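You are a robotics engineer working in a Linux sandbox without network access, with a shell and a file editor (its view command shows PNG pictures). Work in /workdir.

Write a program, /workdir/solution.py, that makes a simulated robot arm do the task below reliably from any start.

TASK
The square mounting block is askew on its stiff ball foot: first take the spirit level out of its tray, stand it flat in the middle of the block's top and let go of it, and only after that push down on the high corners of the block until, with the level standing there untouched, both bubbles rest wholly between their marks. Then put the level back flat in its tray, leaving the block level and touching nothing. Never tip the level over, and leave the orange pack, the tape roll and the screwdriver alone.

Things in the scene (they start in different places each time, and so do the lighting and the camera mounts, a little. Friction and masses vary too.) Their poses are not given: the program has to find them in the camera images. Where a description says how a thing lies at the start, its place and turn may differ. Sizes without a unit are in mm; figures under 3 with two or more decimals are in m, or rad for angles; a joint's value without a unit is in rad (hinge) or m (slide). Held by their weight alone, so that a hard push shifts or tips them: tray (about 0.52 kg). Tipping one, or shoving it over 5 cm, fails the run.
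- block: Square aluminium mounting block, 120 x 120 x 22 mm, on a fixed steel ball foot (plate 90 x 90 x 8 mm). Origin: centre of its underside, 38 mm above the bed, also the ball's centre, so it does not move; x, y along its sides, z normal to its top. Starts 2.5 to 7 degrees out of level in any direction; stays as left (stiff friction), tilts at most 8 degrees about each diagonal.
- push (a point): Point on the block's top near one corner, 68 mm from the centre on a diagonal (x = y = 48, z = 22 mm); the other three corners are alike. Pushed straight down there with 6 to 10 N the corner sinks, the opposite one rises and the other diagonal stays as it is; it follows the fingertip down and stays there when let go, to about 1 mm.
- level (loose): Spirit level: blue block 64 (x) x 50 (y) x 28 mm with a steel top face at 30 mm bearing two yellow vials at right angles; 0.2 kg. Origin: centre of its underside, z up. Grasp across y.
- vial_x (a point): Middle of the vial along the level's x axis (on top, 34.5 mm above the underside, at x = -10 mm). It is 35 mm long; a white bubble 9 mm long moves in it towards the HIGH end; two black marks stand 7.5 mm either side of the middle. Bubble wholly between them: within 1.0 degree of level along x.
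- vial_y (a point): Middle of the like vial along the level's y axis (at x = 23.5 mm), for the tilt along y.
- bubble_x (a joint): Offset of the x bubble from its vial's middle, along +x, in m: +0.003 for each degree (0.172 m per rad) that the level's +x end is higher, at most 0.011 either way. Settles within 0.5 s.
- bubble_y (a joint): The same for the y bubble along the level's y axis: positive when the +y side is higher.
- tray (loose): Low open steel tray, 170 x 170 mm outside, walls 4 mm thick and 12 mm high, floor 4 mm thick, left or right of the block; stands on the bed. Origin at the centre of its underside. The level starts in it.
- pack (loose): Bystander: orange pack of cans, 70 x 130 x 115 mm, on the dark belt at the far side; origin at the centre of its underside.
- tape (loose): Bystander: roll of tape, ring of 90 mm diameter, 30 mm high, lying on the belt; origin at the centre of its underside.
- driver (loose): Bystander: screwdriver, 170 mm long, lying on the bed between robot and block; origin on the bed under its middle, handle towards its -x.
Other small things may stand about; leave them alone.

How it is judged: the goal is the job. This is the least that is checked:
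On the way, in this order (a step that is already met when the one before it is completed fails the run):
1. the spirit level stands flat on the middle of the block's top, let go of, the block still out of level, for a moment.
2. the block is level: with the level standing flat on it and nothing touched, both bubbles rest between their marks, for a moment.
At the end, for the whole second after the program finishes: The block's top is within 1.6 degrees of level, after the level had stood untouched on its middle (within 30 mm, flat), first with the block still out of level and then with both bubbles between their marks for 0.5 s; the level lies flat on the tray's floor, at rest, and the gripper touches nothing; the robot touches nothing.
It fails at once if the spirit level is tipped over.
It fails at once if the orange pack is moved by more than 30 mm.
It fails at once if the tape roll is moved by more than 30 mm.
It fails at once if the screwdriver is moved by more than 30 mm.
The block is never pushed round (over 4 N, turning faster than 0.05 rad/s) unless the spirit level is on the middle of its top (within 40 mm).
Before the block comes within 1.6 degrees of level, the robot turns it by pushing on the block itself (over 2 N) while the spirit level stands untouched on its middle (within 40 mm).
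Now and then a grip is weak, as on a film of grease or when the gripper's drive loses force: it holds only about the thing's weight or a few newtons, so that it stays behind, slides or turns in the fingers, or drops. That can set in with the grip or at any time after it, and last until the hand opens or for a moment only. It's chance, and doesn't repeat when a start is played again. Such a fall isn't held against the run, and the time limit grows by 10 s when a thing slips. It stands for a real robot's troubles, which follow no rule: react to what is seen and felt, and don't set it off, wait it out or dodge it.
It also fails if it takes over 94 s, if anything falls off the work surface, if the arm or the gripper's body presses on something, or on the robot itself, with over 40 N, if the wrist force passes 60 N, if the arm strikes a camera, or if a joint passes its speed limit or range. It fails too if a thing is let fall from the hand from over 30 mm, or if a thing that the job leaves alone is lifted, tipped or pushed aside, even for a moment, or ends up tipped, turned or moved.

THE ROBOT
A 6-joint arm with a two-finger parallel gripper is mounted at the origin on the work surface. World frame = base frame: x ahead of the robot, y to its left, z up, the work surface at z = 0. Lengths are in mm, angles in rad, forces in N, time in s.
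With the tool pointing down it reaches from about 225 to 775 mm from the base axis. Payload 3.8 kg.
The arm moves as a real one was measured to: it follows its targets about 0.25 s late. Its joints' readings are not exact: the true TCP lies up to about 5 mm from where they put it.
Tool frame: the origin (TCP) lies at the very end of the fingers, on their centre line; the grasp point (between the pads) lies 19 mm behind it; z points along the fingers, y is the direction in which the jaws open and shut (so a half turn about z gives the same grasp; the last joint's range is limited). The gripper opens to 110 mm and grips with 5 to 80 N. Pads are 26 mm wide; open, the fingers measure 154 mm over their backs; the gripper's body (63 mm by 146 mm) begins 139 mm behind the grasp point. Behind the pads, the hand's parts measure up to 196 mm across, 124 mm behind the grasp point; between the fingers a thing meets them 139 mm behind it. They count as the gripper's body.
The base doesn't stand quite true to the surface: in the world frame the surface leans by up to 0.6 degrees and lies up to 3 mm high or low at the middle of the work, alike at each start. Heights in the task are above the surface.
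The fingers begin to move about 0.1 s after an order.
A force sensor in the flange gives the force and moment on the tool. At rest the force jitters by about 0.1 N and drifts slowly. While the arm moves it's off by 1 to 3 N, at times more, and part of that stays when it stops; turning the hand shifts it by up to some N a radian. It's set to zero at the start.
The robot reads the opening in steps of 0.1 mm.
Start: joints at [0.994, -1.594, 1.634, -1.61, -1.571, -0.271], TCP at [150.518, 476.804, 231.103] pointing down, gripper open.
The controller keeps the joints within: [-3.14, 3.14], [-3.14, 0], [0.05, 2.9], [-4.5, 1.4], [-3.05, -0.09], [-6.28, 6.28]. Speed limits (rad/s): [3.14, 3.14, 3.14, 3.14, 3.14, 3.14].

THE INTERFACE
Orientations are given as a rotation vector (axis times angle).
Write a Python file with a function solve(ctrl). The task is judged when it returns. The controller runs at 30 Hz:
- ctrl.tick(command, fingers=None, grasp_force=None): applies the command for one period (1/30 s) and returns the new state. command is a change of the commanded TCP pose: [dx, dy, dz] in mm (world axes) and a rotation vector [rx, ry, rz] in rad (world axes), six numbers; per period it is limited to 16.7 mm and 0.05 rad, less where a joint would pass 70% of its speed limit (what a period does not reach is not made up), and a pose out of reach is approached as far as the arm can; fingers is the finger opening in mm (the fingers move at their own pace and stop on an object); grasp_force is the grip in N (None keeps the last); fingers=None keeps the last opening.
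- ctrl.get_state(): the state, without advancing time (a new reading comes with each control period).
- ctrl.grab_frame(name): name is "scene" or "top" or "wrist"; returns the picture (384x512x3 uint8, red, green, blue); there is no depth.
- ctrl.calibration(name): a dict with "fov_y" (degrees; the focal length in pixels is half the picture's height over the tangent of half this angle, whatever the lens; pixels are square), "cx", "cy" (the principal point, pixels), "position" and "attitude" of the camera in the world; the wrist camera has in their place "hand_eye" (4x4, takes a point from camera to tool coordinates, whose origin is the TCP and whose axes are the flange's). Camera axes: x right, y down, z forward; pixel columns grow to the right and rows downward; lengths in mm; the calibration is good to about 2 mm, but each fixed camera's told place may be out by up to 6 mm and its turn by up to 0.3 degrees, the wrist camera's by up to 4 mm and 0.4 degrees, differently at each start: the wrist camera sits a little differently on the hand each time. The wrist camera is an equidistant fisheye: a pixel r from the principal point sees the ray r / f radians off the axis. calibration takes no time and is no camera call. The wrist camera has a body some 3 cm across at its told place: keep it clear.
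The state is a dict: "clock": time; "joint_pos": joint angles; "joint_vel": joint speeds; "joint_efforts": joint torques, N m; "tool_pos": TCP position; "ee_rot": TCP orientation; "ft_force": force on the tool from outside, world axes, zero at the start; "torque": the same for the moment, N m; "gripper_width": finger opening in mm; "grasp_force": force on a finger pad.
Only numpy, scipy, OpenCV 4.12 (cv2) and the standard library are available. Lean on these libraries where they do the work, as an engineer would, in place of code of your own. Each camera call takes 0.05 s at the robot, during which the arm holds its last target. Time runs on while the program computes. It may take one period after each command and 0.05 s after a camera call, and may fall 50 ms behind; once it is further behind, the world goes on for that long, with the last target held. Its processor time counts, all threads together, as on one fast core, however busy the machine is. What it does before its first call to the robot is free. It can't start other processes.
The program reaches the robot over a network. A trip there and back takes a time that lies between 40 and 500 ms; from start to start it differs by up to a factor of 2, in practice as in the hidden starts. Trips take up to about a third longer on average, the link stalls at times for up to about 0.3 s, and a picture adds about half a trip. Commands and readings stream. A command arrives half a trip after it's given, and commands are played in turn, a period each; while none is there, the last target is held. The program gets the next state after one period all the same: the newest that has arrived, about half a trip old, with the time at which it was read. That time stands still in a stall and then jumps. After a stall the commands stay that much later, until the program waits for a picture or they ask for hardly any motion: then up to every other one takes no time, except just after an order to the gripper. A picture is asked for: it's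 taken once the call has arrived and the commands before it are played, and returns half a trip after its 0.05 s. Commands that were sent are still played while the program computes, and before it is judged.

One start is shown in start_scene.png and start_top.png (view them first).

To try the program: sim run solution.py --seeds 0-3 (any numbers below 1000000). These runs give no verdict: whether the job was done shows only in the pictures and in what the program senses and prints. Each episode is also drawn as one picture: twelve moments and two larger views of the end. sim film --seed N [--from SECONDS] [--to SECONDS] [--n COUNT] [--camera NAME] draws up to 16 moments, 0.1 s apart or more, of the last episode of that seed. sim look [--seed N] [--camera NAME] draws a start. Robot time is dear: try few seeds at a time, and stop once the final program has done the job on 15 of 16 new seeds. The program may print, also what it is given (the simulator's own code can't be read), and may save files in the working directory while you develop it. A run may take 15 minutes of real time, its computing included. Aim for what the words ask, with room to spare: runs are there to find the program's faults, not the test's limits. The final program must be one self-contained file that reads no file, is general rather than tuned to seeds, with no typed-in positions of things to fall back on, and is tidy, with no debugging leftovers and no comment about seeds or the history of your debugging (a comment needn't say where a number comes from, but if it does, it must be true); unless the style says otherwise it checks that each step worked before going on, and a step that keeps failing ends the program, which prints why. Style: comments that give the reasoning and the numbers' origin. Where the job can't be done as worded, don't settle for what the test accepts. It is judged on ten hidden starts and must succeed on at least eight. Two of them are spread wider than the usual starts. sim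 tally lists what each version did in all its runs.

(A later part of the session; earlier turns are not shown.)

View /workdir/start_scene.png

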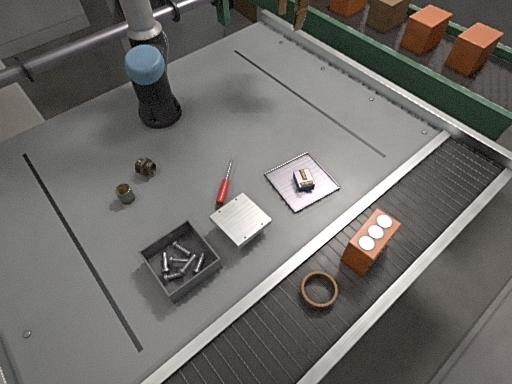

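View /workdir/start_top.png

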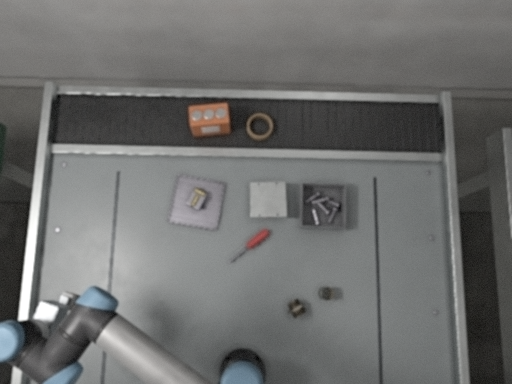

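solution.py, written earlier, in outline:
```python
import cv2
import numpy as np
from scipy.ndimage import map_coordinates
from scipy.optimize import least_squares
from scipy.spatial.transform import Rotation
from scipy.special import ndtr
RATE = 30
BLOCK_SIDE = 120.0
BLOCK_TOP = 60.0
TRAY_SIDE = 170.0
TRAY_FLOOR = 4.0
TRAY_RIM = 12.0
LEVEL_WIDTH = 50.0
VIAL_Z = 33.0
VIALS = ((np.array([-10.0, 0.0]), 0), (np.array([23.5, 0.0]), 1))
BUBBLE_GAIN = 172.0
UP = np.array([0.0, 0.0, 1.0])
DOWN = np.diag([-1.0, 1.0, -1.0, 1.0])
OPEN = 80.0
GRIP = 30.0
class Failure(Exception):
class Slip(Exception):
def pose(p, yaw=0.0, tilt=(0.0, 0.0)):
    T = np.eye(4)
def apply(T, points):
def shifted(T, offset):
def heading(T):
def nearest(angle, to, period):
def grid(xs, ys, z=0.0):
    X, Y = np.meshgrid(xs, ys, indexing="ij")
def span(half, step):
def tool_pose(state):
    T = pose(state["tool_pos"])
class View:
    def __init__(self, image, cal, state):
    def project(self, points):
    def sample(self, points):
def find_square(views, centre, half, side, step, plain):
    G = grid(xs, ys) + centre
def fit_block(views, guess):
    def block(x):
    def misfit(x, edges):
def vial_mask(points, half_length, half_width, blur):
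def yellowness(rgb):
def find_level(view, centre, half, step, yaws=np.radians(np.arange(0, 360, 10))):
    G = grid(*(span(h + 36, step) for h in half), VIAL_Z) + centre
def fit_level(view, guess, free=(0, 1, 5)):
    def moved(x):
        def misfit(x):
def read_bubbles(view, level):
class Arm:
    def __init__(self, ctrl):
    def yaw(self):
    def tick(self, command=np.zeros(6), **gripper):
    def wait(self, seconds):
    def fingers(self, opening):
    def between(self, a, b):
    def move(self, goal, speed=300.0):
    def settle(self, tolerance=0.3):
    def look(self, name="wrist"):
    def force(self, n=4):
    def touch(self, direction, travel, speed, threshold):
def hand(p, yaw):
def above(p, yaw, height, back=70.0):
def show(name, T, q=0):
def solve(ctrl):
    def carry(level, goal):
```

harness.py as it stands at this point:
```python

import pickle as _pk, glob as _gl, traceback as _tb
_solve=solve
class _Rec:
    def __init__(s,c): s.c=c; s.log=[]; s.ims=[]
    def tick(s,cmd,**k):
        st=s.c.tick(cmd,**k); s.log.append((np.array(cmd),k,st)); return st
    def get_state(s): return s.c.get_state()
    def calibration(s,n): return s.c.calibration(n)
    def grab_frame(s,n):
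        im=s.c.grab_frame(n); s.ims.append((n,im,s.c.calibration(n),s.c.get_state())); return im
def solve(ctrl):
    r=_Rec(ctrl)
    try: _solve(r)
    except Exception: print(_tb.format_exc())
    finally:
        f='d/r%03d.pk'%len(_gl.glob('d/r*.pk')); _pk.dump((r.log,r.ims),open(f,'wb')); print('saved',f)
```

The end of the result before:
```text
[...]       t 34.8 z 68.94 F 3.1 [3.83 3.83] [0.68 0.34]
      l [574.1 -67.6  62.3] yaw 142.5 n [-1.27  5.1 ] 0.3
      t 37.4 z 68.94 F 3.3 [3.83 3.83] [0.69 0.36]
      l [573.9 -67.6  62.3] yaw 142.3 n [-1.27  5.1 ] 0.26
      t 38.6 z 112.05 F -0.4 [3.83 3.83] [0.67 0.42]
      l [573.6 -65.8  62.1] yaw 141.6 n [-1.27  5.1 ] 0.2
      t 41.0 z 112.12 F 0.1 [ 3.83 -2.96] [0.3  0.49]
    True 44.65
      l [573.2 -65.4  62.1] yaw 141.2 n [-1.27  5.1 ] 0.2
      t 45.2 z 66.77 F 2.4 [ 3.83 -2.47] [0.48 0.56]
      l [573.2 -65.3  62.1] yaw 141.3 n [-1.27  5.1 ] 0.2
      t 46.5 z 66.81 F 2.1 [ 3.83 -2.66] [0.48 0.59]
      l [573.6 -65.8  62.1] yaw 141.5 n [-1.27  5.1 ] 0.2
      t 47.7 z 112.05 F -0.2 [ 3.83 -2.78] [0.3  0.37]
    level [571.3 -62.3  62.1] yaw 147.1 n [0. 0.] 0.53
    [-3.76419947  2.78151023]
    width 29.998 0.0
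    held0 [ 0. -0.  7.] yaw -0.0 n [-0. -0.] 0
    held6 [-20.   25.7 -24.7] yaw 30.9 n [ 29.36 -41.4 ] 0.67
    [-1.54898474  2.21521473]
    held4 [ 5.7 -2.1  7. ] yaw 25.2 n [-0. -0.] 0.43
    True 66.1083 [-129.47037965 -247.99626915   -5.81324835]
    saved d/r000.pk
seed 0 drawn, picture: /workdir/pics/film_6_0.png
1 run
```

```bash
cd /workdir; cat > ims.py <<'E'
import pickle,sys,cv2,numpy as np,mont
log,ims=pickle.load(open('d/r%03d.pk'%int(sys.argv[1]),'rb'))
idx=eval(sys.argv[2]) if len(sys.argv)>2 else range(len(ims))
o=[]
for i in idx:
    if i>=len(ims): break
    im=ims[i][1][...,::-1].copy(); cv2.putText(im,'%d t%.1f'%(i,ims[i][3]['clock']),(5,375),0,.7,(0,255,255),2); o.append(im)
mont.mont(o,'m1.png',4 if len(o)>9 else 3,float(sys.argv[3]) if len(sys.argv)>3 else 1)
E
python3 ims.py 0 "range(2,22)" 0.9
```

View /workdir/m1.png

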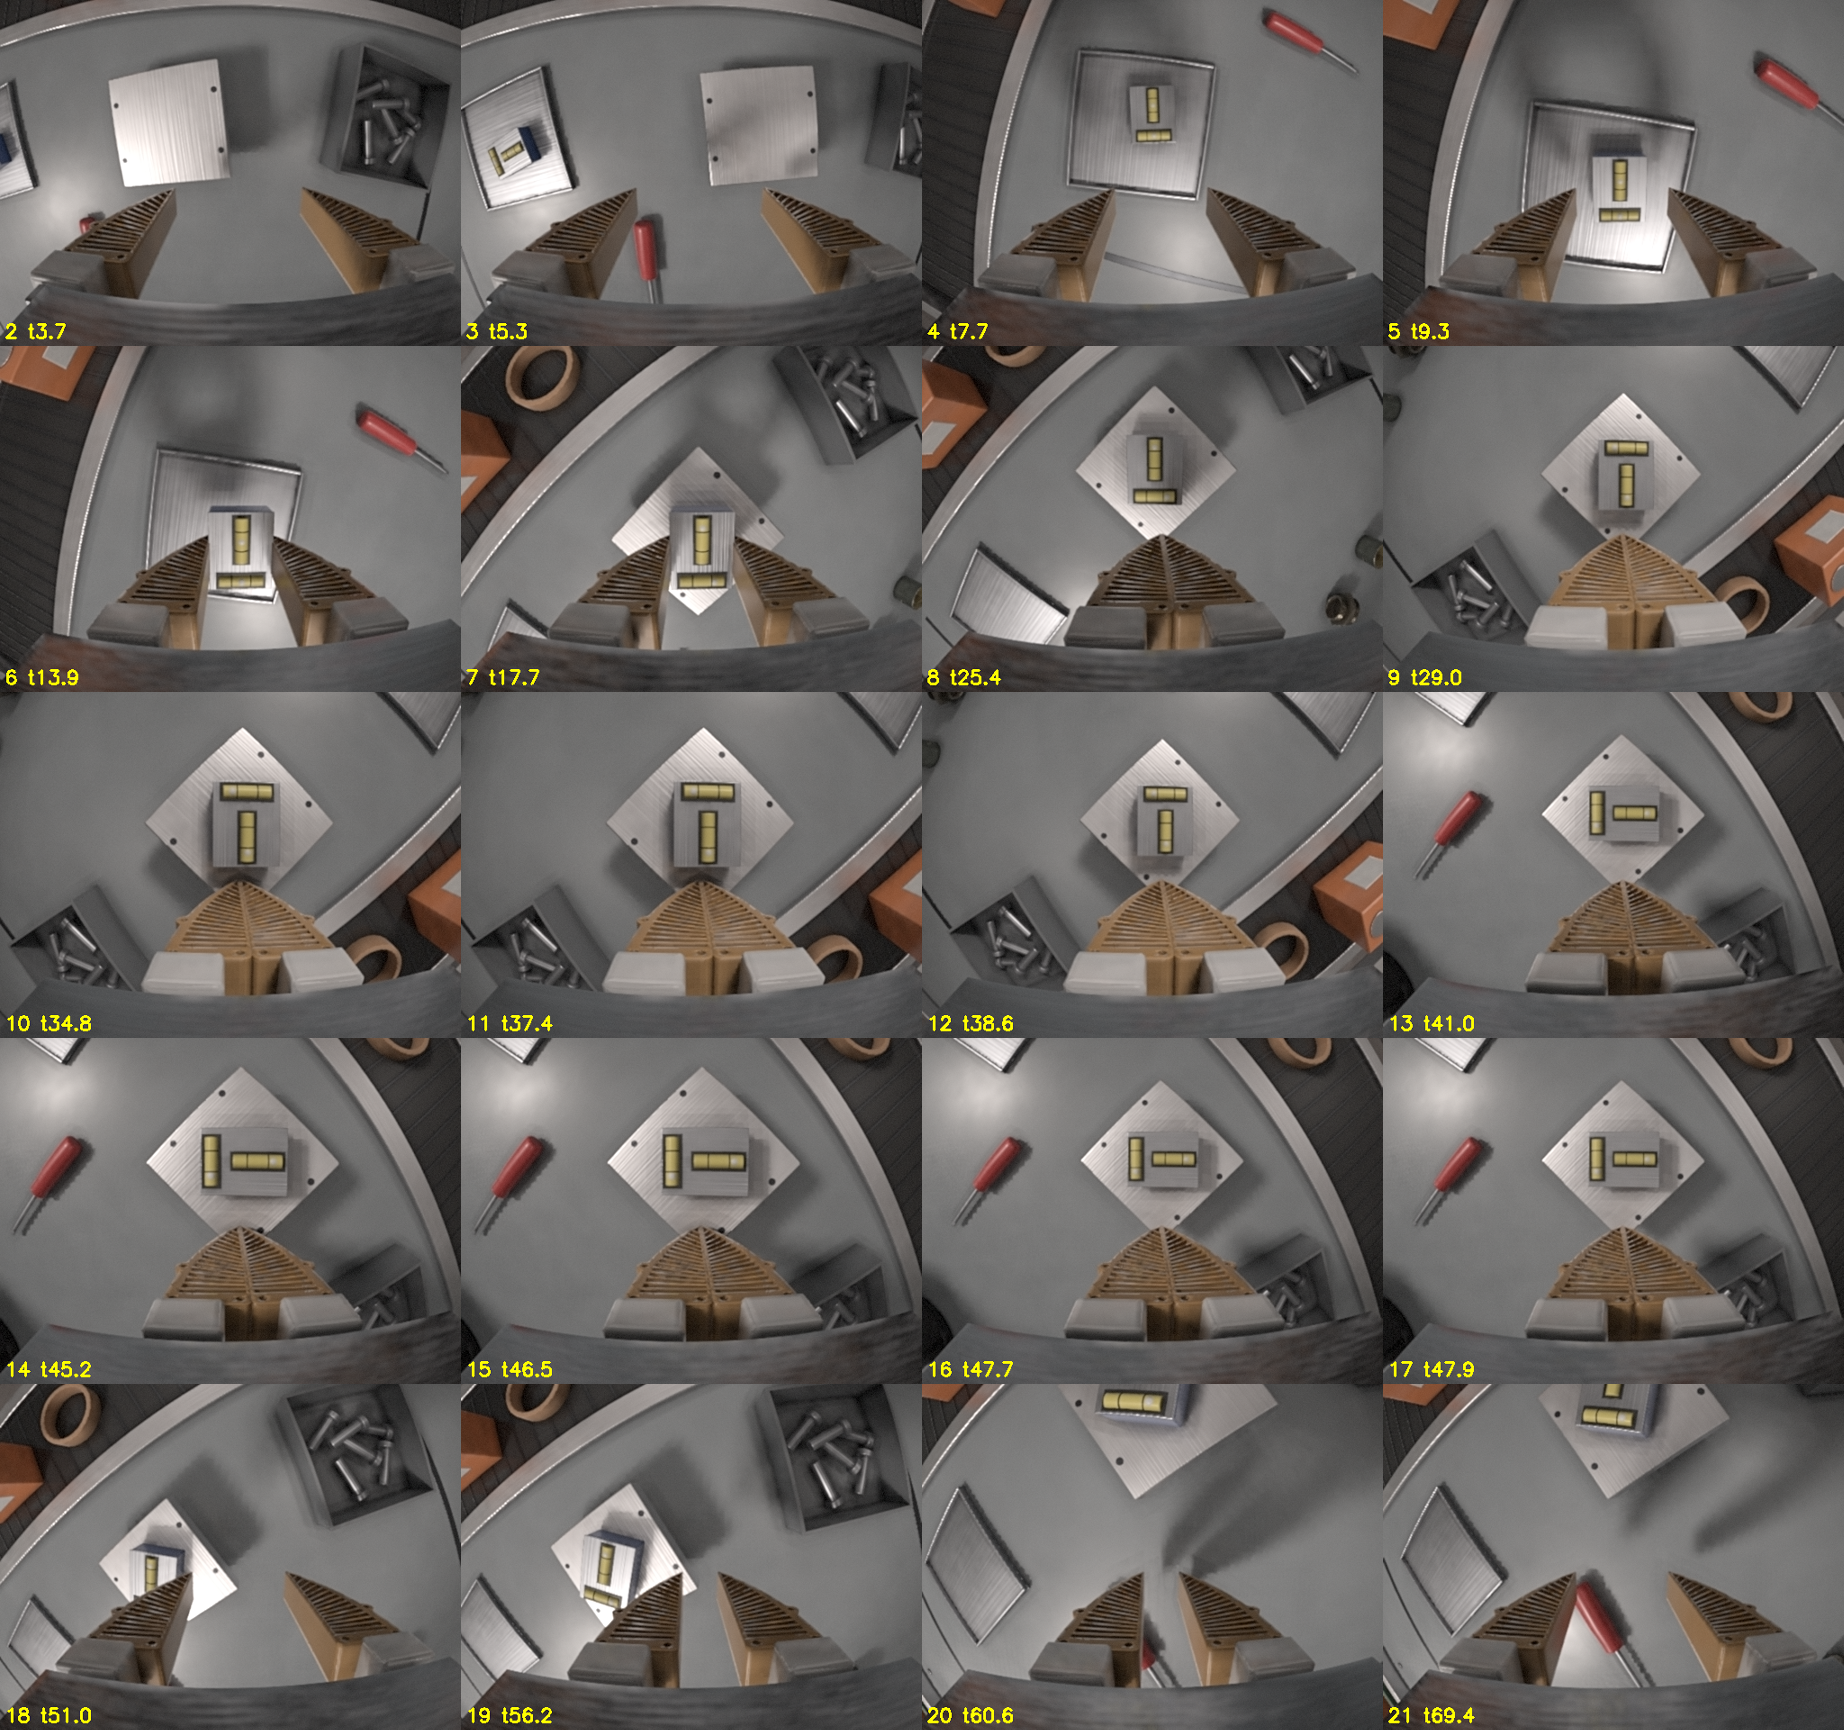

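```bash
cd /workdir; cat > lg.py <<'E'
import pickle,sys,numpy as np
np.set_printoptions(precision=2,suppress=True,linewidth=220,floatmode='fixed')
log,ims=pickle.load(open('d/r%03d.pk'%int(sys.argv[1]),'rb'))
a,b,k=float(sys.argv[2]),float(sys.argv[3]),int(sys.argv[4])
p=log[0][2]['tool_pos'].copy()
for i,(c,kw,s) in enumerate(log):
    p=p+c[:3]
    if a<=s['clock']<=b and i%k==0: print('%.2f'%s['clock'],p,s['tool_pos']-p,'F',s['ft_force'],'w %.1f g %.1f'%(s['gripper_width'],s['grasp_force']),s['joint_pos'] if len(sys.argv)>5 else '')
E
python3 lg.py 0 47.5 53 5 j; echo; python3 lg.py 0 21.5 24 2; echo;  python3 lg.py 0 31.5 34 3; echo; python3 lg.py 0 65.5 68 3
```

```text
47.53 [ 533.40 -115.38  112.12] [ 0.02 -0.01 -0.27] F [ 2.75 -1.51 -0.41] w 0.4 g 0.0 [-0.46 -1.43  1.77 -1.91 -1.57  4.93]
48.02 [ 535.01 -113.59  112.12] [-1.61 -1.79 -0.01] F [ 2.96 -0.91 -0.32] w 46.0 g 0.0 [-0.46 -1.43  1.77 -1.91 -1.57  4.93]
48.19 [ 540.47 -107.51  112.12] [-6.57 -7.30 -0.01] F [ 2.87 -1.37 -0.44] w 78.8 g 0.0 [-0.46 -1.43  1.77 -1.91 -1.57  4.95]
48.36 [ 546.90 -100.35  112.12] [-10.30 -11.49   0.00] F [ 3.39 -1.60  0.32] w 79.9 g 0.0 [-0.45 -1.43  1.76 -1.91 -1.57  5.06]
48.52 [553.33 -93.19 112.12] [-11.64 -13.01   0.02] F [ 4.09 -3.09 -0.14] w 80.0 g 0.0 [-0.44 -1.42  1.75 -1.91 -1.57  5.25]
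48.69 [559.76 -86.04 112.12] [-12.02 -13.46   0.01] F [ 5.99 -5.03  0.60] w 80.0 g 0.0 [-0.42 -1.41  1.74 -1.91 -1.57  5.48]
48.86 [566.18 -78.88 112.12] [-12.12 -13.59   0.01] F [ 6.07 -6.61  0.04] w 80.0 g 0.0 [-0.41 -1.39  1.73 -1.90 -1.57  5.73]
49.02 [572.61 -71.73 112.12] [-12.15 -13.62   0.01] F [ 8.03 -8.36  0.21] w 80.0 g 0.0 [-0.39 -1.38  1.71 -1.90 -1.57  5.97]
49.19 [576.63 -67.25 112.12] [-14.40 -21.39  -0.04] F [ 6.82 -6.74 -0.04] w 80.0 g 0.0 [-0.40 -1.38  1.71 -1.90 -1.56  6.17]
49.36 [577.11 -66.72 112.12] [-24.90 -48.01  -0.09] F [  6.18 -10.46   0.39] w 80.0 g 0.0 [-0.47 -1.40  1.73 -1.90 -1.53  6.25]
49.52 [577.11 -66.72 112.12] [-33.69 -66.52  -0.01] F [  5.63 -12.10   0.81] w 80.0 g 0.0 [-0.52 -1.41  1.75 -1.91 -1.51  6.27]
49.69 [577.11 -66.72 112.12] [-36.91 -72.77   0.04] F [  6.03 -11.70   0.48] w 80.0 g 0.0 [-0.54 -1.42  1.76 -1.91 -1.50  6.28]
49.86 [577.11 -66.72 112.12] [-37.84 -74.50   0.04] F [  6.22 -11.46   0.17] w 80.0 g 0.0 [-0.55 -1.42  1.76 -1.91 -1.49  6.28]
50.02 [577.11 -66.72 112.12] [-38.09 -74.97   0.05] F [  6.33 -11.21   0.40] w 80.0 g 0.0 [-0.55 -1.42  1.76 -1.91 -1.49  6.28]
50.19 [577.11 -66.72 112.12] [-38.16 -75.09   0.05] F [  6.32 -11.57   0.29] w 80.0 g 0.0 [-0.55 -1.42  1.76 -1.91 -1.49  6.28]
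50.36 [577.11 -66.72 112.12] [-38.17 -75.12   0.06] F [  6.42 -11.70   0.13] w 80.0 g 0.0 [-0.55 -1.42  1.76 -1.91 -1.49  6.28]
50.52 [577.11 -66.72 112.12] [-38.18 -75.12   0.05] F [  6.40 -11.45  -0.09] w 80.0 g 0.0 [-0.55 -1.42  1.76 -1.91 -1.49  6.28]
50.69 [577.11 -66.72 112.12] [-38.18 -75.12   0.05] F [  6.60 -11.42   0.09] w 80.0 g 0.0 [-0.55 -1.42  1.76 -1.91 -1.49  6.28]
51.13 [574.80 -64.94 108.12] [-35.87 -76.90   4.05] F [  6.36 -11.47   0.15] w 80.0 g 0.0 [-0.55 -1.42  1.76 -1.91 -1.49  6.28]
51.30 [571.34 -62.29 101.80] [-33.00 -79.05   9.27] F [  6.62 -11.26   1.20] w 80.0 g 0.0 [-0.55 -1.42  1.76 -1.91 -1.49  6.27]
51.47 [571.34 -62.29  95.46] [-35.90 -76.88  10.54] F [  6.48 -10.50   0.45] w 80.0 g 0.0 [-0.55 -1.42  1.78 -1.92 -1.49  6.22]
51.63 [571.34 -62.29  83.08] [-37.42 -75.69  17.72] F [  6.29 -10.52   0.53] w 80.0 g 0.0 [-0.55 -1.42  1.79 -1.93 -1.49  6.19]
51.80 [571.34 -62.29  72.29] [-37.87 -75.33  19.82] F [  6.41 -10.96   0.59] w 80.0 g 0.0 [-0.55 -1.41  1.80 -1.95 -1.49  6.18]
51.97 [571.34 -62.29  69.12] [-38.07 -75.20  12.16] F [  5.92 -10.58  -0.33] w 80.0 g 0.0 [-0.55 -1.40  1.82 -1.98 -1.49  6.18]
52.13 [571.34 -62.29  69.12] [-38.15 -75.15   4.40] F [  6.00 -10.89   0.16] w 80.0 g 0.0 [-0.55 -1.39  1.83 -2.00 -1.49  6.18]
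52.30 [571.34 -62.29  69.12] [-38.20 -75.12   1.28] F [  6.45 -11.17  -0.22] w 80.0 g 0.0 [-0.55 -1.39  1.84 -2.01 -1.49  6.18]
52.47 [571.34 -62.29  69.12] [-38.19 -75.12   0.37] F [  6.47 -11.09   0.06] w 80.0 g 0.0 [-0.55 -1.39  1.84 -2.01 -1.49  6.18]
52.63 [571.34 -62.29  69.12] [-38.18 -75.13   0.14] F [  6.36 -10.97   0.02] w 80.0 g 0.0 [-0.55 -1.39  1.84 -2.01 -1.49  6.18]
52.80 [571.34 -62.29  69.12] [-38.18 -75.13   0.07] F [  6.48 -10.82  -0.34] w 80.0 g 0.0 [-0.55 -1.39  1.84 -2.01 -1.49  6.18]
52.97 [571.34 -62.29  69.12] [-38.18 -75.13   0.06] F [  6.07 -10.94  -0.18] w 80.0 g 0.0 [-0.55 -1.39  1.84 -2.01 -1.49  6.18]

21.51 [574.89 -62.48  69.24] [-0.19  0.20  1.36] F [  5.25 -11.95  -1.47] w 48.1 g 30.0 
21.57 [574.90 -62.51  68.91] [-0.19  0.21  1.36] F [  5.67 -12.09  -1.53] w 48.1 g 30.0 
21.64 [574.90 -62.54  68.58] [-0.19  0.21  1.36] F [  5.53 -12.10  -1.81] w 48.1 g 30.0 
21.71 [574.91 -62.57  68.24] [-0.19  0.21  1.36] F [  5.46 -12.30  -1.81] w 48.1 g 30.0 
21.77 [574.92 -62.60  67.91] [-0.19  0.21  1.36] F [  5.72 -12.16  -1.63] w 48.1 g 30.0 
21.84 [574.92 -62.63  67.58] [-0.19  0.21  1.36] F [  5.86 -12.08  -1.26] w 48.1 g 30.0 
21.91 [574.93 -62.66  67.25] [-0.19  0.21  1.36] F [  5.64 -12.44  -1.05] w 48.1 g 30.0 
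21.98 [574.94 -62.69  66.92] [-0.19  0.21  1.36] F [  5.39 -12.29  -1.00] w 48.1 g 30.0 
22.04 [574.95 -62.72  66.58] [-0.19  0.21  1.35] F [  5.38 -12.31  -1.21] w 48.1 g 30.0 
22.11 [574.95 -62.75  66.25] [-0.19  0.21  1.35] F [  5.52 -12.48  -1.38] w 48.1 g 30.0 
22.18 [574.96 -62.78  65.92] [-0.19  0.21  1.36] F [  5.27 -12.51  -1.19] w 48.1 g 30.0 
22.24 [574.97 -62.81  65.59] [-0.15  0.19  1.41] F [  5.02 -11.96   0.01] w 48.1 g 30.0 
22.31 [574.98 -62.84  65.26] [-0.10  0.18  1.49] F [  5.02 -11.85   0.89] w 48.0 g 30.0 
22.38 [574.98 -62.87  64.93] [-0.05  0.18  1.59] F [  4.86 -11.25   3.06] w 48.0 g 30.0 
22.44 [574.95 -62.73  66.52] [ 0.11 -0.04 -0.16] F [  4.35 -10.99   5.39] w 48.0 g 30.0 
22.51 [574.95 -62.73  66.52] [ 0.22 -0.09 -0.29] F [  3.72 -10.49   8.25] w 48.0 g 30.0 
22.57 [574.95 -62.73  66.52] [ 0.26 -0.10 -0.27] F [  3.96 -10.72   6.86] w 48.0 g 30.0 
22.64 [574.95 -62.73  66.52] [ 0.24 -0.06 -0.18] F [  5.15 -11.53   4.05] w 48.0 g 30.0 
22.71 [574.95 -62.73  66.52] [ 0.21 -0.03 -0.10] F [  6.02 -11.67   2.75] w 48.0 g 30.0 
22.77 [574.95 -62.73  66.52] [ 0.17 -0.01 -0.04] F [  5.96 -12.07   1.60] w 48.0 g 30.0 
22.84 [574.95 -62.73  66.52] [ 0.14 -0.00 -0.01] F [  6.13 -11.96   1.40] w 48.0 g 30.0 
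22.91 [574.95 -62.73  66.52] [ 0.10 -0.00  0.01] F [  5.83 -11.74   1.08] w 48.0 g 30.0 
22.98 [574.95 -62.73  66.52] [0.09 0.00 0.03] F [  6.15 -11.77   1.06] w 48.0 g 30.0 
23.04 [574.95 -62.73  66.52] [0.08 0.01 0.03] F [  6.20 -11.99   1.01] w 48.0 g 30.0 
23.11 [574.95 -62.73  66.52] [0.07 0.01 0.03] F [  6.01 -12.19   0.87] w 48.0 g 30.0 
23.18 [574.95 -62.73  66.52] [0.07 0.01 0.04] F [  5.86 -12.17   0.97] w 48.0 g 30.0 
23.24 [574.95 -62.73  66.52] [ 0.02 -0.01  0.02] F [  5.32 -12.56   0.82] w 59.7 g 0.0 
23.31 [574.95 -62.73  66.52] [-0.00  0.00 -0.00] F [  5.45 -12.08   0.69] w 74.7 g 0.0 
23.38 [574.95 -62.73  66.52] [-0.01 -0.00 -0.01] F [  5.40 -12.13   0.51] w 78.8 g 0.0 
23.44 [574.95 -62.73  66.52] [-0.01  0.01 -0.01] F [  5.34 -12.05   0.54] w 79.7 g 0.0 
23.51 [574.91 -62.56  68.39] [ 0.04 -0.17 -1.87] F [  5.54 -12.36   0.82] w 79.9 g 0.0 
23.57 [574.81 -62.17  72.74] [ 0.13 -0.56 -6.23] F [  5.41 -12.25   0.80] w 80.0 g 0.0 
23.64 [574.66 -61.56  79.59] [  0.24  -1.13 -12.96] F [  5.27 -12.49   0.53] w 80.0 g 0.0 
23.71 [574.45 -60.73  88.92] [  0.39  -1.89 -21.55] F [  4.97 -12.76   0.26] w 80.0 g 0.0 
23.77 [574.23 -59.84  98.88] [  0.53  -2.59 -29.51] F [  5.41 -12.32   0.23] w 80.0 g 0.0 
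23.84 [574.05 -59.11 106.97] [  0.62  -2.99 -33.91] F [  5.96 -12.60  -0.24] w 80.0 g 0.0 
23.91 [573.93 -58.61 112.58] [  0.68  -3.00 -33.93] F [  5.76 -12.78  -0.34] w 80.0 g 0.0 
23.98 [573.86 -58.34 115.69] [  0.74  -2.70 -30.01] F [  5.66 -13.37  -0.11] w 80.0 g 0.0 

31.52 [ 623.56 -105.54   71.60] [-0.01  0.01  1.28] F [-8.67 -3.66  0.16] w 0.4 g 0.0 
31.62 [ 623.56 -105.54   71.20] [-0.01  0.00  1.28] F [-9.06 -3.60  0.55] w 0.4 g 0.0 
31.73 [ 623.56 -105.54   70.80] [-0.01  0.00  1.29] F [-8.85 -3.76  0.23] w 0.4 g 0.0 
31.82 [ 623.56 -105.54   70.40] [-0.01 -0.00  1.29] F [-8.38 -3.34  0.40] w 0.4 g 0.0 
31.93 [ 623.56 -105.54   70.00] [-0.00  0.00  1.29] F [-8.75 -3.51 -0.07] w 0.4 g 0.0 
32.02 [ 623.56 -105.54   69.60] [-0.00  0.00  1.29] F [-8.67 -3.46  0.50] w 0.4 g 0.0 
32.12 [ 623.56 -105.54   69.20] [-0.01  0.00  1.29] F [-8.65 -3.50  0.68] w 0.4 g 0.0 
32.23 [ 623.56 -105.54   68.80] [-0.00  0.00  1.29] F [-8.96 -3.50  0.48] w 0.4 g 0.0 
32.33 [ 623.56 -105.54   68.40] [ 0.01 -0.00  1.31] F [-8.96 -3.64  0.75] w 0.4 g 0.2 
32.42 [ 623.56 -105.54   68.00] [ 0.05 -0.03  1.38] F [-8.65 -3.49  1.54] w 0.4 g 0.6 
32.52 [ 623.56 -105.54   67.60] [ 0.10 -0.06  1.46] F [-8.90 -3.50  2.46] w 0.4 g 1.1 
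32.62 [ 623.56 -105.54   67.20] [ 0.16 -0.09  1.56] F [-9.36 -3.81  3.43] w 0.4 g 1.6 
32.73 [ 623.56 -105.54   68.68] [ 0.22 -0.11 -0.20] F [-9.34 -3.66  5.35] w 0.4 g 2.3 
32.83 [ 623.56 -105.54   68.68] [ 0.27 -0.14 -0.45] F [-9.76 -3.79  6.33] w 0.4 g 2.9 
32.92 [ 623.56 -105.54   68.68] [ 0.25 -0.12 -0.22] F [-10.04  -3.79   5.23] w 0.4 g 2.3 
33.02 [ 623.56 -105.54   68.68] [ 0.21 -0.10  0.02] F [-9.52 -3.50  4.06] w 0.4 g 1.8 
33.12 [ 623.56 -105.54   68.68] [ 0.17 -0.09  0.14] F [-9.69 -3.39  3.73] w 0.4 g 1.5 
33.23 [ 623.56 -105.54   68.68] [ 0.16 -0.08  0.20] F [-9.23 -3.60  3.46] w 0.4 g 1.4 
33.33 [ 623.56 -105.54   68.68] [ 0.15 -0.08  0.23] F [-9.19 -3.58  3.36] w 0.4 g 1.3 
33.42 [ 623.56 -105.54   68.68] [ 0.15 -0.08  0.25] F [-9.23 -3.56  3.48] w 0.4 g 1.3 
33.52 [ 623.56 -105.54   68.68] [ 0.14 -0.08  0.25] F [-9.24 -3.45  3.28] w 0.4 g 1.3 
33.62 [ 623.56 -105.54   68.68] [ 0.14 -0.08  0.25] F [-9.55 -3.21  3.21] w 0.4 g 1.3 
33.73 [ 623.56 -105.54   68.68] [ 0.14 -0.08  0.26] F [-9.40 -3.48  3.59] w 0.4 g 1.3 
33.83 [ 623.56 -105.54   68.68] [ 0.14 -0.07  0.25] F [-9.18 -3.58  3.29] w 0.4 g 1.3 
33.92 [ 623.56 -105.54   68.68] [ 0.15 -0.08  0.26] F [-9.34 -3.35  3.46] w 0.4 g 1.3 

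65.51 [571.11 260.04   5.84] [-129.63 -247.97    2.18] F [  6.65 -10.80   0.46] w 30.0 g 0.0 
65.61 [571.11 260.04   5.34] [-129.63 -247.97    2.18] F [  6.27 -10.99   0.85] w 30.0 g 0.0 
65.71 [571.11 260.04   4.84] [-129.63 -247.97    2.18] F [  6.26 -10.73   0.97] w 30.0 g 0.0 
65.81 [571.11 260.04   4.34] [-129.63 -247.97    2.17] F [  6.38 -11.27   1.11] w 30.0 g 0.0 
65.91 [571.11 260.04   3.84] [-129.63 -247.97    2.18] F [  6.39 -11.32   0.64] w 30.0 g 0.0 
66.01 [571.11 260.04   3.34] [-129.58 -247.98    2.22] F [  6.24 -10.96   2.43] w 30.0 g 1.1 
66.11 [571.11 260.04   5.31] [-129.47 -248.00   -0.13] F [  4.97 -10.93   6.48] w 30.0 g 3.2 
66.21 [571.11 260.04   5.31] [-129.36 -248.02   -0.47] F [  2.54 -11.00  11.62] w 30.0 g 5.7 
66.31 [571.11 260.04   5.31] [-129.41 -248.00   -0.27] F [  3.39 -10.78   8.65] w 30.0 g 4.1 
66.41 [571.11 260.04   5.31] [-129.52 -247.98    0.11] F [  5.01 -10.68   4.33] w 30.0 g 1.8 
66.51 [571.11 260.04   5.31] [-129.58 -247.97    0.34] F [  6.09 -11.10   1.80] w 30.0 g 0.6 
66.61 [571.11 260.04   5.31] [-129.59 -247.98    0.48] F [  6.58 -10.84   1.07] w 30.0 g 0.3 
66.71 [571.11 260.04   5.31] [-129.61 -247.97    0.54] F [  6.36 -11.18   1.05] w 30.0 g 0.1 
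66.81 [571.11 260.04   5.31] [-129.62 -247.97    0.57] F [  6.83 -10.75   0.68] w 30.0 g 0.1 
66.91 [571.11 260.04   5.31] [-129.61 -247.96    0.60] F [ 6.74 -9.92  2.02] w 33.1 g 1.0 
67.01 [571.11 260.04   5.31] [-127.39 -246.67    2.25] F [12.42 10.72 44.65] w 64.9 g 21.9 
67.11 [571.11 260.04   5.31] [-125.79 -245.95    3.74] F [12.99 14.64 51.30] w 77.8 g 25.4 
67.21 [571.11 260.04   7.19] [-125.63 -245.91    2.07] F [13.28 14.78 51.17] w 79.4 g 25.3 
67.31 [571.11 260.04  14.69] [-125.61 -245.85   -5.38] F [13.54 14.58 50.65] w 79.5 g 25.0 
67.41 [571.11 260.04  27.81] [-126.03 -246.35  -17.96] F [14.69  4.88 34.64] w 79.6 g 17.0 
67.51 [571.11 260.04  42.19] [-128.24 -247.83  -30.41] F [  7.13 -11.27   0.04] w 79.9 g 0.7 
67.61 [571.11 260.04  51.56] [-129.64 -247.94  -33.34] F [  6.11 -10.69  -0.72] w 80.0 g 0.0 
67.71 [571.11 260.04  55.31] [-129.41 -248.08  -26.41] F [  5.72 -10.95   0.60] w 80.0 g 0.0 
67.81 [571.11 260.04  55.31] [-129.24 -248.17  -15.78] F [  6.84 -10.95  -0.17] w 80.0 g 0.0 
67.91 [571.11 260.04  55.31] [-129.24 -248.16   -7.91] F [  5.86 -11.00   0.32] w 80.0 g 0.0
```

```bash
cd /workdir; python3 -c "
import pickle,mont
log,ims=pickle.load(open('d/r000.pk','rb'))
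c=[(5,262,205),(6,266,225),(7,266,225),(8,258,138),(10,273,145),(14,275,137)]
mont.mont([ims[i][1][y-55:y+55,x-55:x+55,::-1] for i,x,y in c],'m1.png',3,5.5)"
```

View /workdir/m1.png

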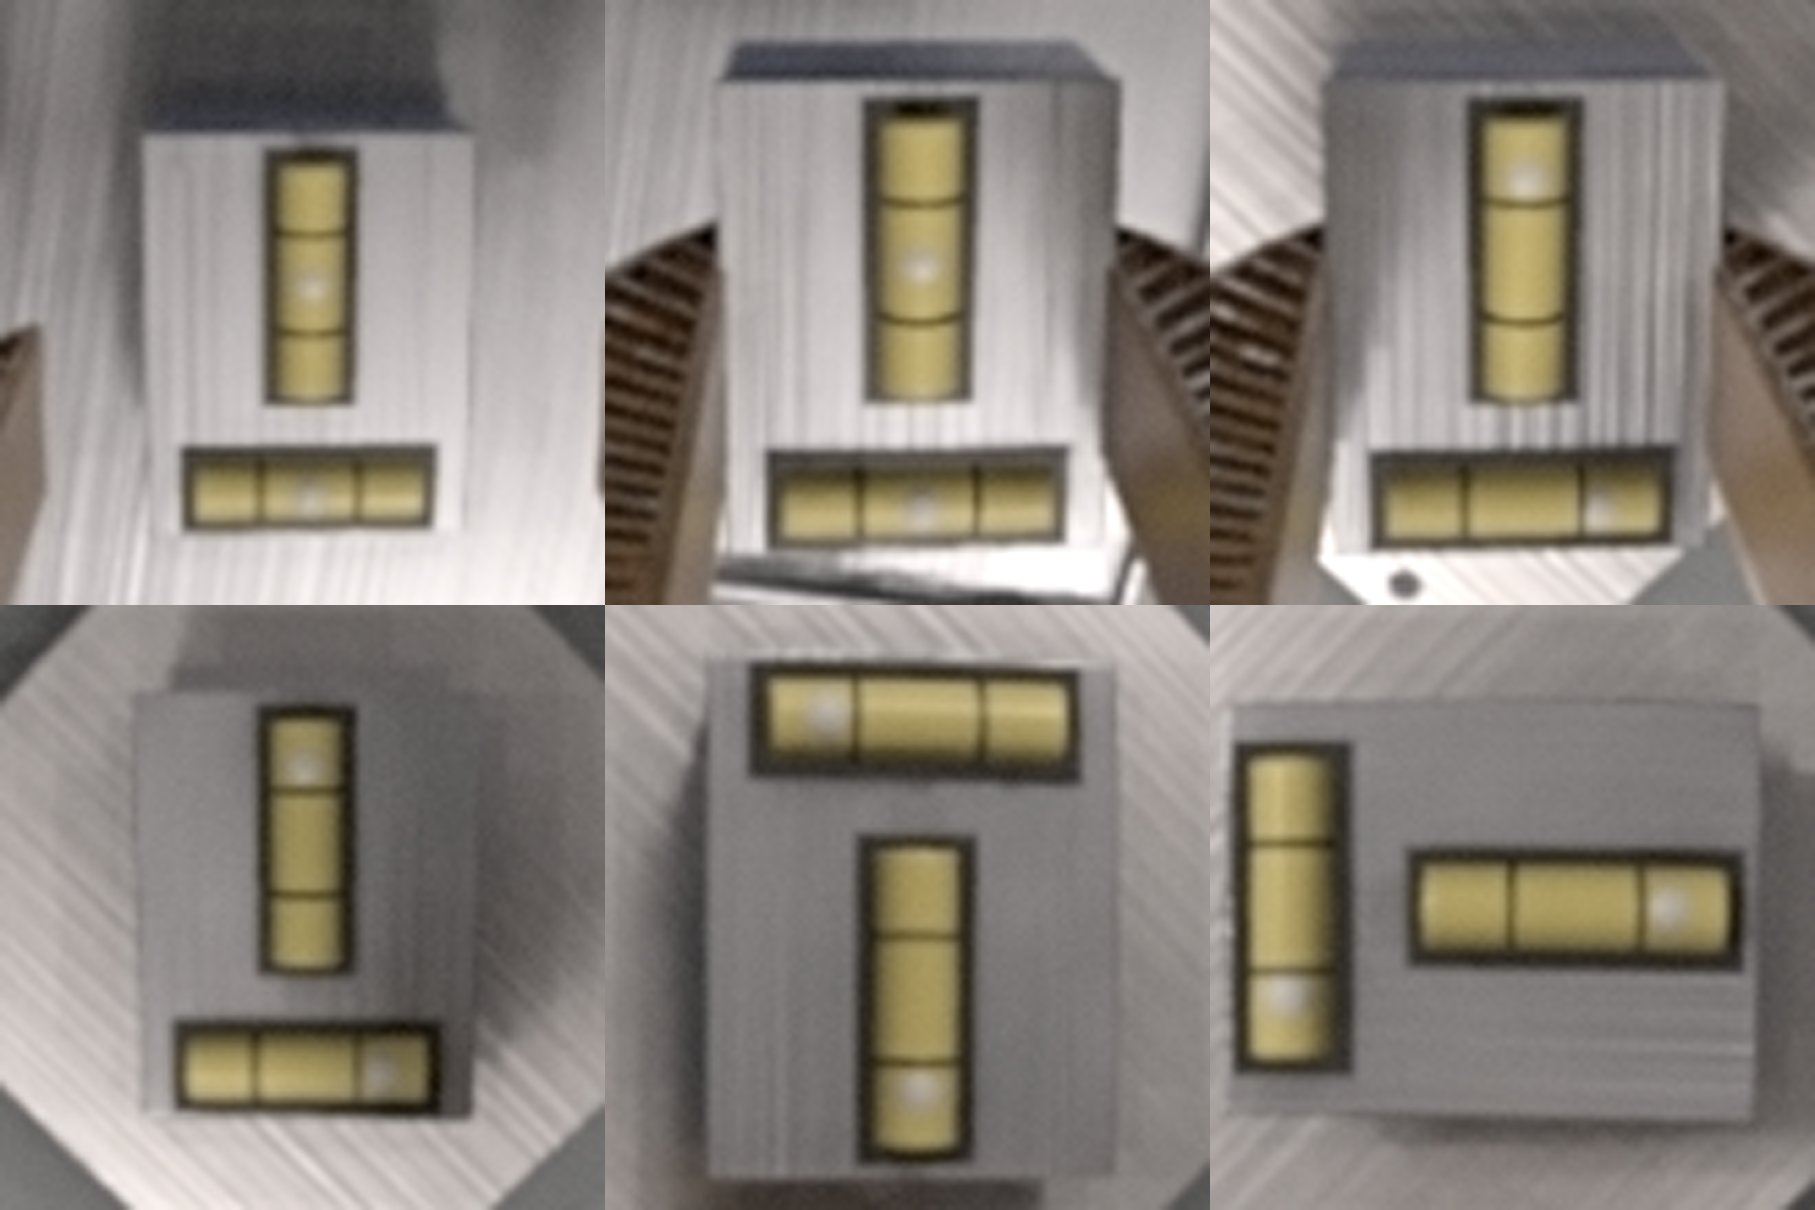

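```bash
cd /workdir; cat > t1.py <<'E'
import pickle,time,sys
from solution import *
import solution as S
PLATE_Z=30.5
def fit_level(view, guess, free=(0, 1, 5),dims=(19.5,6.5,17.5,4.6,2.0,0.55,0)):
    points = grid(np.arange(-31.5, 32, 0.7), span(22, 0.7)).reshape(-1, 3)
    points = points[vial_mask(points, 21.3, 8.5, 0.1) > 0.5]
    top = guess @ pose(PLATE_Z * UP)
    free = list(free)
    eye=apply(np.linalg.inv(top),view.p)
    def raised(h): return points+(eye-points)*h/eye[2]
    def moved(x):
        d = np.zeros(6)
        d[free] = x
        return top @ pose(d[:3], d[5] / 30, d[3:5] / 30)
    x = np.zeros(len(free))
    u,v=points[:,:2].T/30
    for blur in (1.5, 0.0):
        sigma = np.hypot(dims[5], 0.8 * blur)
        plate=vial_mask(points, dims[0], dims[1], sigma)
        vial=vial_mask(raised(dims[4]), dims[2], dims[3], sigma)
        crown=vial_mask(raised(3.5), dims[2], 2.5, sigma+.5)
        marks=vial_mask(raised(3.5),8,4,sigma)-vial_mask(raised(3.5),7,4,sigma)
        basis = np.stack([(1-plate)*t for t in (1,u,v,u*v,u*u,v*v)]+[plate,plate*u,vial,vial*u,crown,marks],1)
        Q = np.linalg.qr(basis)[0]
        image = view.image[..., :2].mean(2)
        if dims[6]: image=np.log(image+dims[6])
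        if blur:
            image = cv2.GaussianBlur(image, (0, 0), blur)
        def misfit(x):
            seen = map_coordinates(image, view.project(apply(moved(x), points)).T[::-1], order=1, output=float)
            seen = (seen - seen.mean()) / (seen.std() + 1e-6)
            return seen - Q @ (Q.T @ seen)
        fit = least_squares(misfit, x, max_nfev=12, ftol=1e-4)
        x = fit.x
    return moved(x) @ pose(-PLATE_Z * UP), float(1 - np.mean(fit.fun ** 2))
log,ims=pickle.load(open('d/r000.pk','rb'))
V=[View(*i[1:]) for i in ims]
cases=[]
b=pose([573.6,-65.6,62.1],0,np.radians([-5.1,-1.3]))
for i in (4,5,6,7,8,9,10,13,14):
    c=[546,252,6] if i<6 else V[i].tool[:3,3]-5*UP if i<8 else b[:3,3]
    l,q=find_level(V[i],np.array(c,float),(20,20),1.5)
    if i>=7: l=pose(l[:3,3],heading(l),np.radians([-5.1,-1.3]))
    cases.append((V[i],S.fit_level(V[i],l)[0]))
for i,c in enumerate([[545,248,4],[524,265,4],[573,-349,4],[564,229,4]]):
    d=pickle.load(open(f'd/a{i}.pk','rb')); im,s=d['w'][2 if i==2 else 0]; v=View(im,d['cal']['wrist'],s)
    cases.append((v,find_level(v,np.array(c,float),(20,20),1.5)[0]))
for lg in (0,20):
  r=least_squares(lambda p:[np.sqrt(1-fit_level(v,l,(0,1,2,5),(*p,lg))[1]) for v,l in cases],[19.5,6.5,17.5,4.6,2,.55],diff_step=.02,max_nfev=8); print(r.x,r.cost)
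  for v,l in cases:
    t=time.time();a,q=fit_level(v,l,(0,1,2,5),(19.5,*r.x[1:],lg)); show('4',a,q); print('      ',np.degrees(read_bubbles(v,a)[0]).round(2),round(time.time()-t,3),end=' ')
    show('         6',*fit_level(v,a,range(6),(19.5,*r.x[1:],lg)))
E
OMP_NUM_THREADS=1 python3 t1.py
```

```text
[19.37026499  6.78996465 17.46764151  4.7463152   2.12407841  0.83860926] 0.6193911263747359
4 [546.1 252.7  12. ] yaw 112.0 n [0. 0.] 0.91
       [0.08 0.05] 0.038          6 [547.4 250.3  13.8] yaw 112.0 n [-2.45  4.73] 0.91
4 [546.  250.9  10.9] yaw 112.1 n [0. 0.] 0.93
       [0.08 0.02] 0.034          6 [546.5 252.   10. ] yaw 112.0 n [-1.18 -1.76] 0.93
4 [543.6 249.3  91.5] yaw 112.7 n [0. 0.] 0.86
       [0.12 0.15] 0.043          6 [542.9 251.7  88.6] yaw 112.7 n [ 0.18 -2.98] 0.87
4 [574.9 -64.8  79.6] yaw 141.5 n [-1.3   5.09] 0.88
       [-3.5   3.18] 0.041          6 [574.5 -64.1  78.7] yaw 141.3 n [-1.03  3.86] 0.88
4 [575.1 -64.4  65.6] yaw 141.3 n [-1.3   5.09] 0.88
       [-3.61  3.71] 0.038          6 [576.9 -63.6  66.5] yaw 141.1 n [-4.66  3.51] 0.89
4 [582.2 -66.6  67.5] yaw 141.3 n [-1.3   5.09] 0.9
       [-3.55  3.7 ] 0.039          6 [584.1 -67.5  68.7] yaw 141.1 n [-5.21  6.91] 0.9
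4 [582.4 -66.7  66.6] yaw 141.3 n [-1.3   5.09] 0.9
       [-3.55  3.65] 0.041          6 [583.6 -66.8  66.8] yaw 141.2 n [-3.75  5.47] 0.9
4 [577.8 -69.3  67.8] yaw 141.2 n [-1.3   5.09] 0.92
       [-3.56  3.68] 0.04          6 [579.  -70.8  69. ] yaw 141.4 n [-3.88  8.23] 0.92
4 [577.9 -69.7  67.3] yaw 141.5 n [-1.3   5.09] 0.91
       [-3.51  3.38] 0.04          6 [577.5 -70.3  67.5] yaw 141.5 n [-0.51  6.43] 0.91
4 [545.  248.1  12.6] yaw 111.9 n [0. 0.] 0.92
       [0.07 0.02] 0.038          6 [546.5 247.3  13.4] yaw 111.8 n [-2.98  1.47] 0.92
4 [524.3 265.4  10.6] yaw 44.1 n [0. 0.] 0.92
       [0.05 0.02] 0.038          6 [523.1 263.6  12.1] yaw 44.4 n [2.55 3.11] 0.93
4 [ 573.4 -350.3    1.6] yaw -110.9 n [0. 0.] 0.88
       [ 0.07 -0.05] 0.041          6 [ 574.7 -343.2   13.4] yaw -109.4 n [-4.91 -4.54] 0.9
4 [563.9 229.3   5.2] yaw 24.1 n [0. 0.] 0.95
       [0.03 0.02] 0.037          6 [558.8 226.8  12.9] yaw 23.6 n [9.01 5.45] 0.96
[19.2778065   6.72380514 17.55694783  4.86907901  2.15978017  0.81154698] 0.6387293042475287
4 [546.2 252.6  12.2] yaw 112.0 n [0. 0.] 0.91
       [0.12 0.05] 0.037          6 [547.  251.3  12.7] yaw 112.0 n [-1.56  2.54] 0.91
4 [545.9 251.   10.5] yaw 112.1 n [0. 0.] 0.93
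       [0.07 0.03] 0.034          6 [546.  252.7   8.7] yaw 112.0 n [-0.54 -2.38] 0.93
4 [543.5 249.4  91.3] yaw 112.6 n [0. 0.] 0.85
       [0.1  0.17] 0.044          6 [543.1 251.3  89.1] yaw 112.6 n [-0.07 -2.47] 0.85
4 [574.7 -64.8  79.2] yaw 141.6 n [-1.3   5.09] 0.88
       [-3.51  3.16] 0.035          6 [574.4 -64.4  78.7] yaw 141.5 n [-1.05  4.52] 0.88
4 [575.1 -64.5  65.4] yaw 141.3 n [-1.3   5.09] 0.88
       [-3.61  3.68] 0.041          6 [577.7 -64.6  67.8] yaw 141.2 n [-6.31  5.43] 0.89
4 [582.3 -66.7  67.4] yaw 141.3 n [-1.3   5.09] 0.9
       [-3.51  3.68] 0.04          6 [583.8 -66.9  67.8] yaw 141.2 n [-4.42  5.68] 0.91
4 [582.4 -66.8  66.3] yaw 141.3 n [-1.3   5.09] 0.91
       [-3.55  3.65] 0.041          6 [584.  -66.6  66.4] yaw 141.2 n [-4.52  4.9 ] 0.91
4 [577.8 -69.4  67.7] yaw 141.3 n [-1.3   5.09] 0.92
       [-3.55  3.66] 0.038          6 [579.2 -70.6  68.6] yaw 141.4 n [-4.03  7.65] 0.92
4 [577.9 -69.8  67. ] yaw 141.5 n [-1.3   5.09] 0.91
       [-3.5   3.38] 0.046          6 [578.3 -70.1  67. ] yaw 141.5 n [-2.07  5.79] 0.91
4 [545.  248.   12.4] yaw 111.9 n [0. 0.] 0.91
       [0.08 0.03] 0.043          6 [546.  248.4  12.4] yaw 111.9 n [-1.91 -0.73] 0.91
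4 [524.3 265.3  10.5] yaw 44.1 n [0. 0.] 0.91
       [0.08 0.03] 0.041          6 [522.7 263.7  11.8] yaw 44.4 n [3.15 2.93] 0.92
4 [ 573.2 -349.9    2.5] yaw -110.8 n [0. 0.] 0.86
       [ 0.07 -0.05] 0.042          6 [ 574.6 -342.9   14.3] yaw -109.3 n [-4.93 -4.5 ] 0.88
4 [563.8 229.3   5.7] yaw 24.1 n [0. 0.] 0.94
       [0.03 0.02] 0.036          6 [558.9 226.7  12.9] yaw 23.6 n [8.93 5.66] 0.95
```

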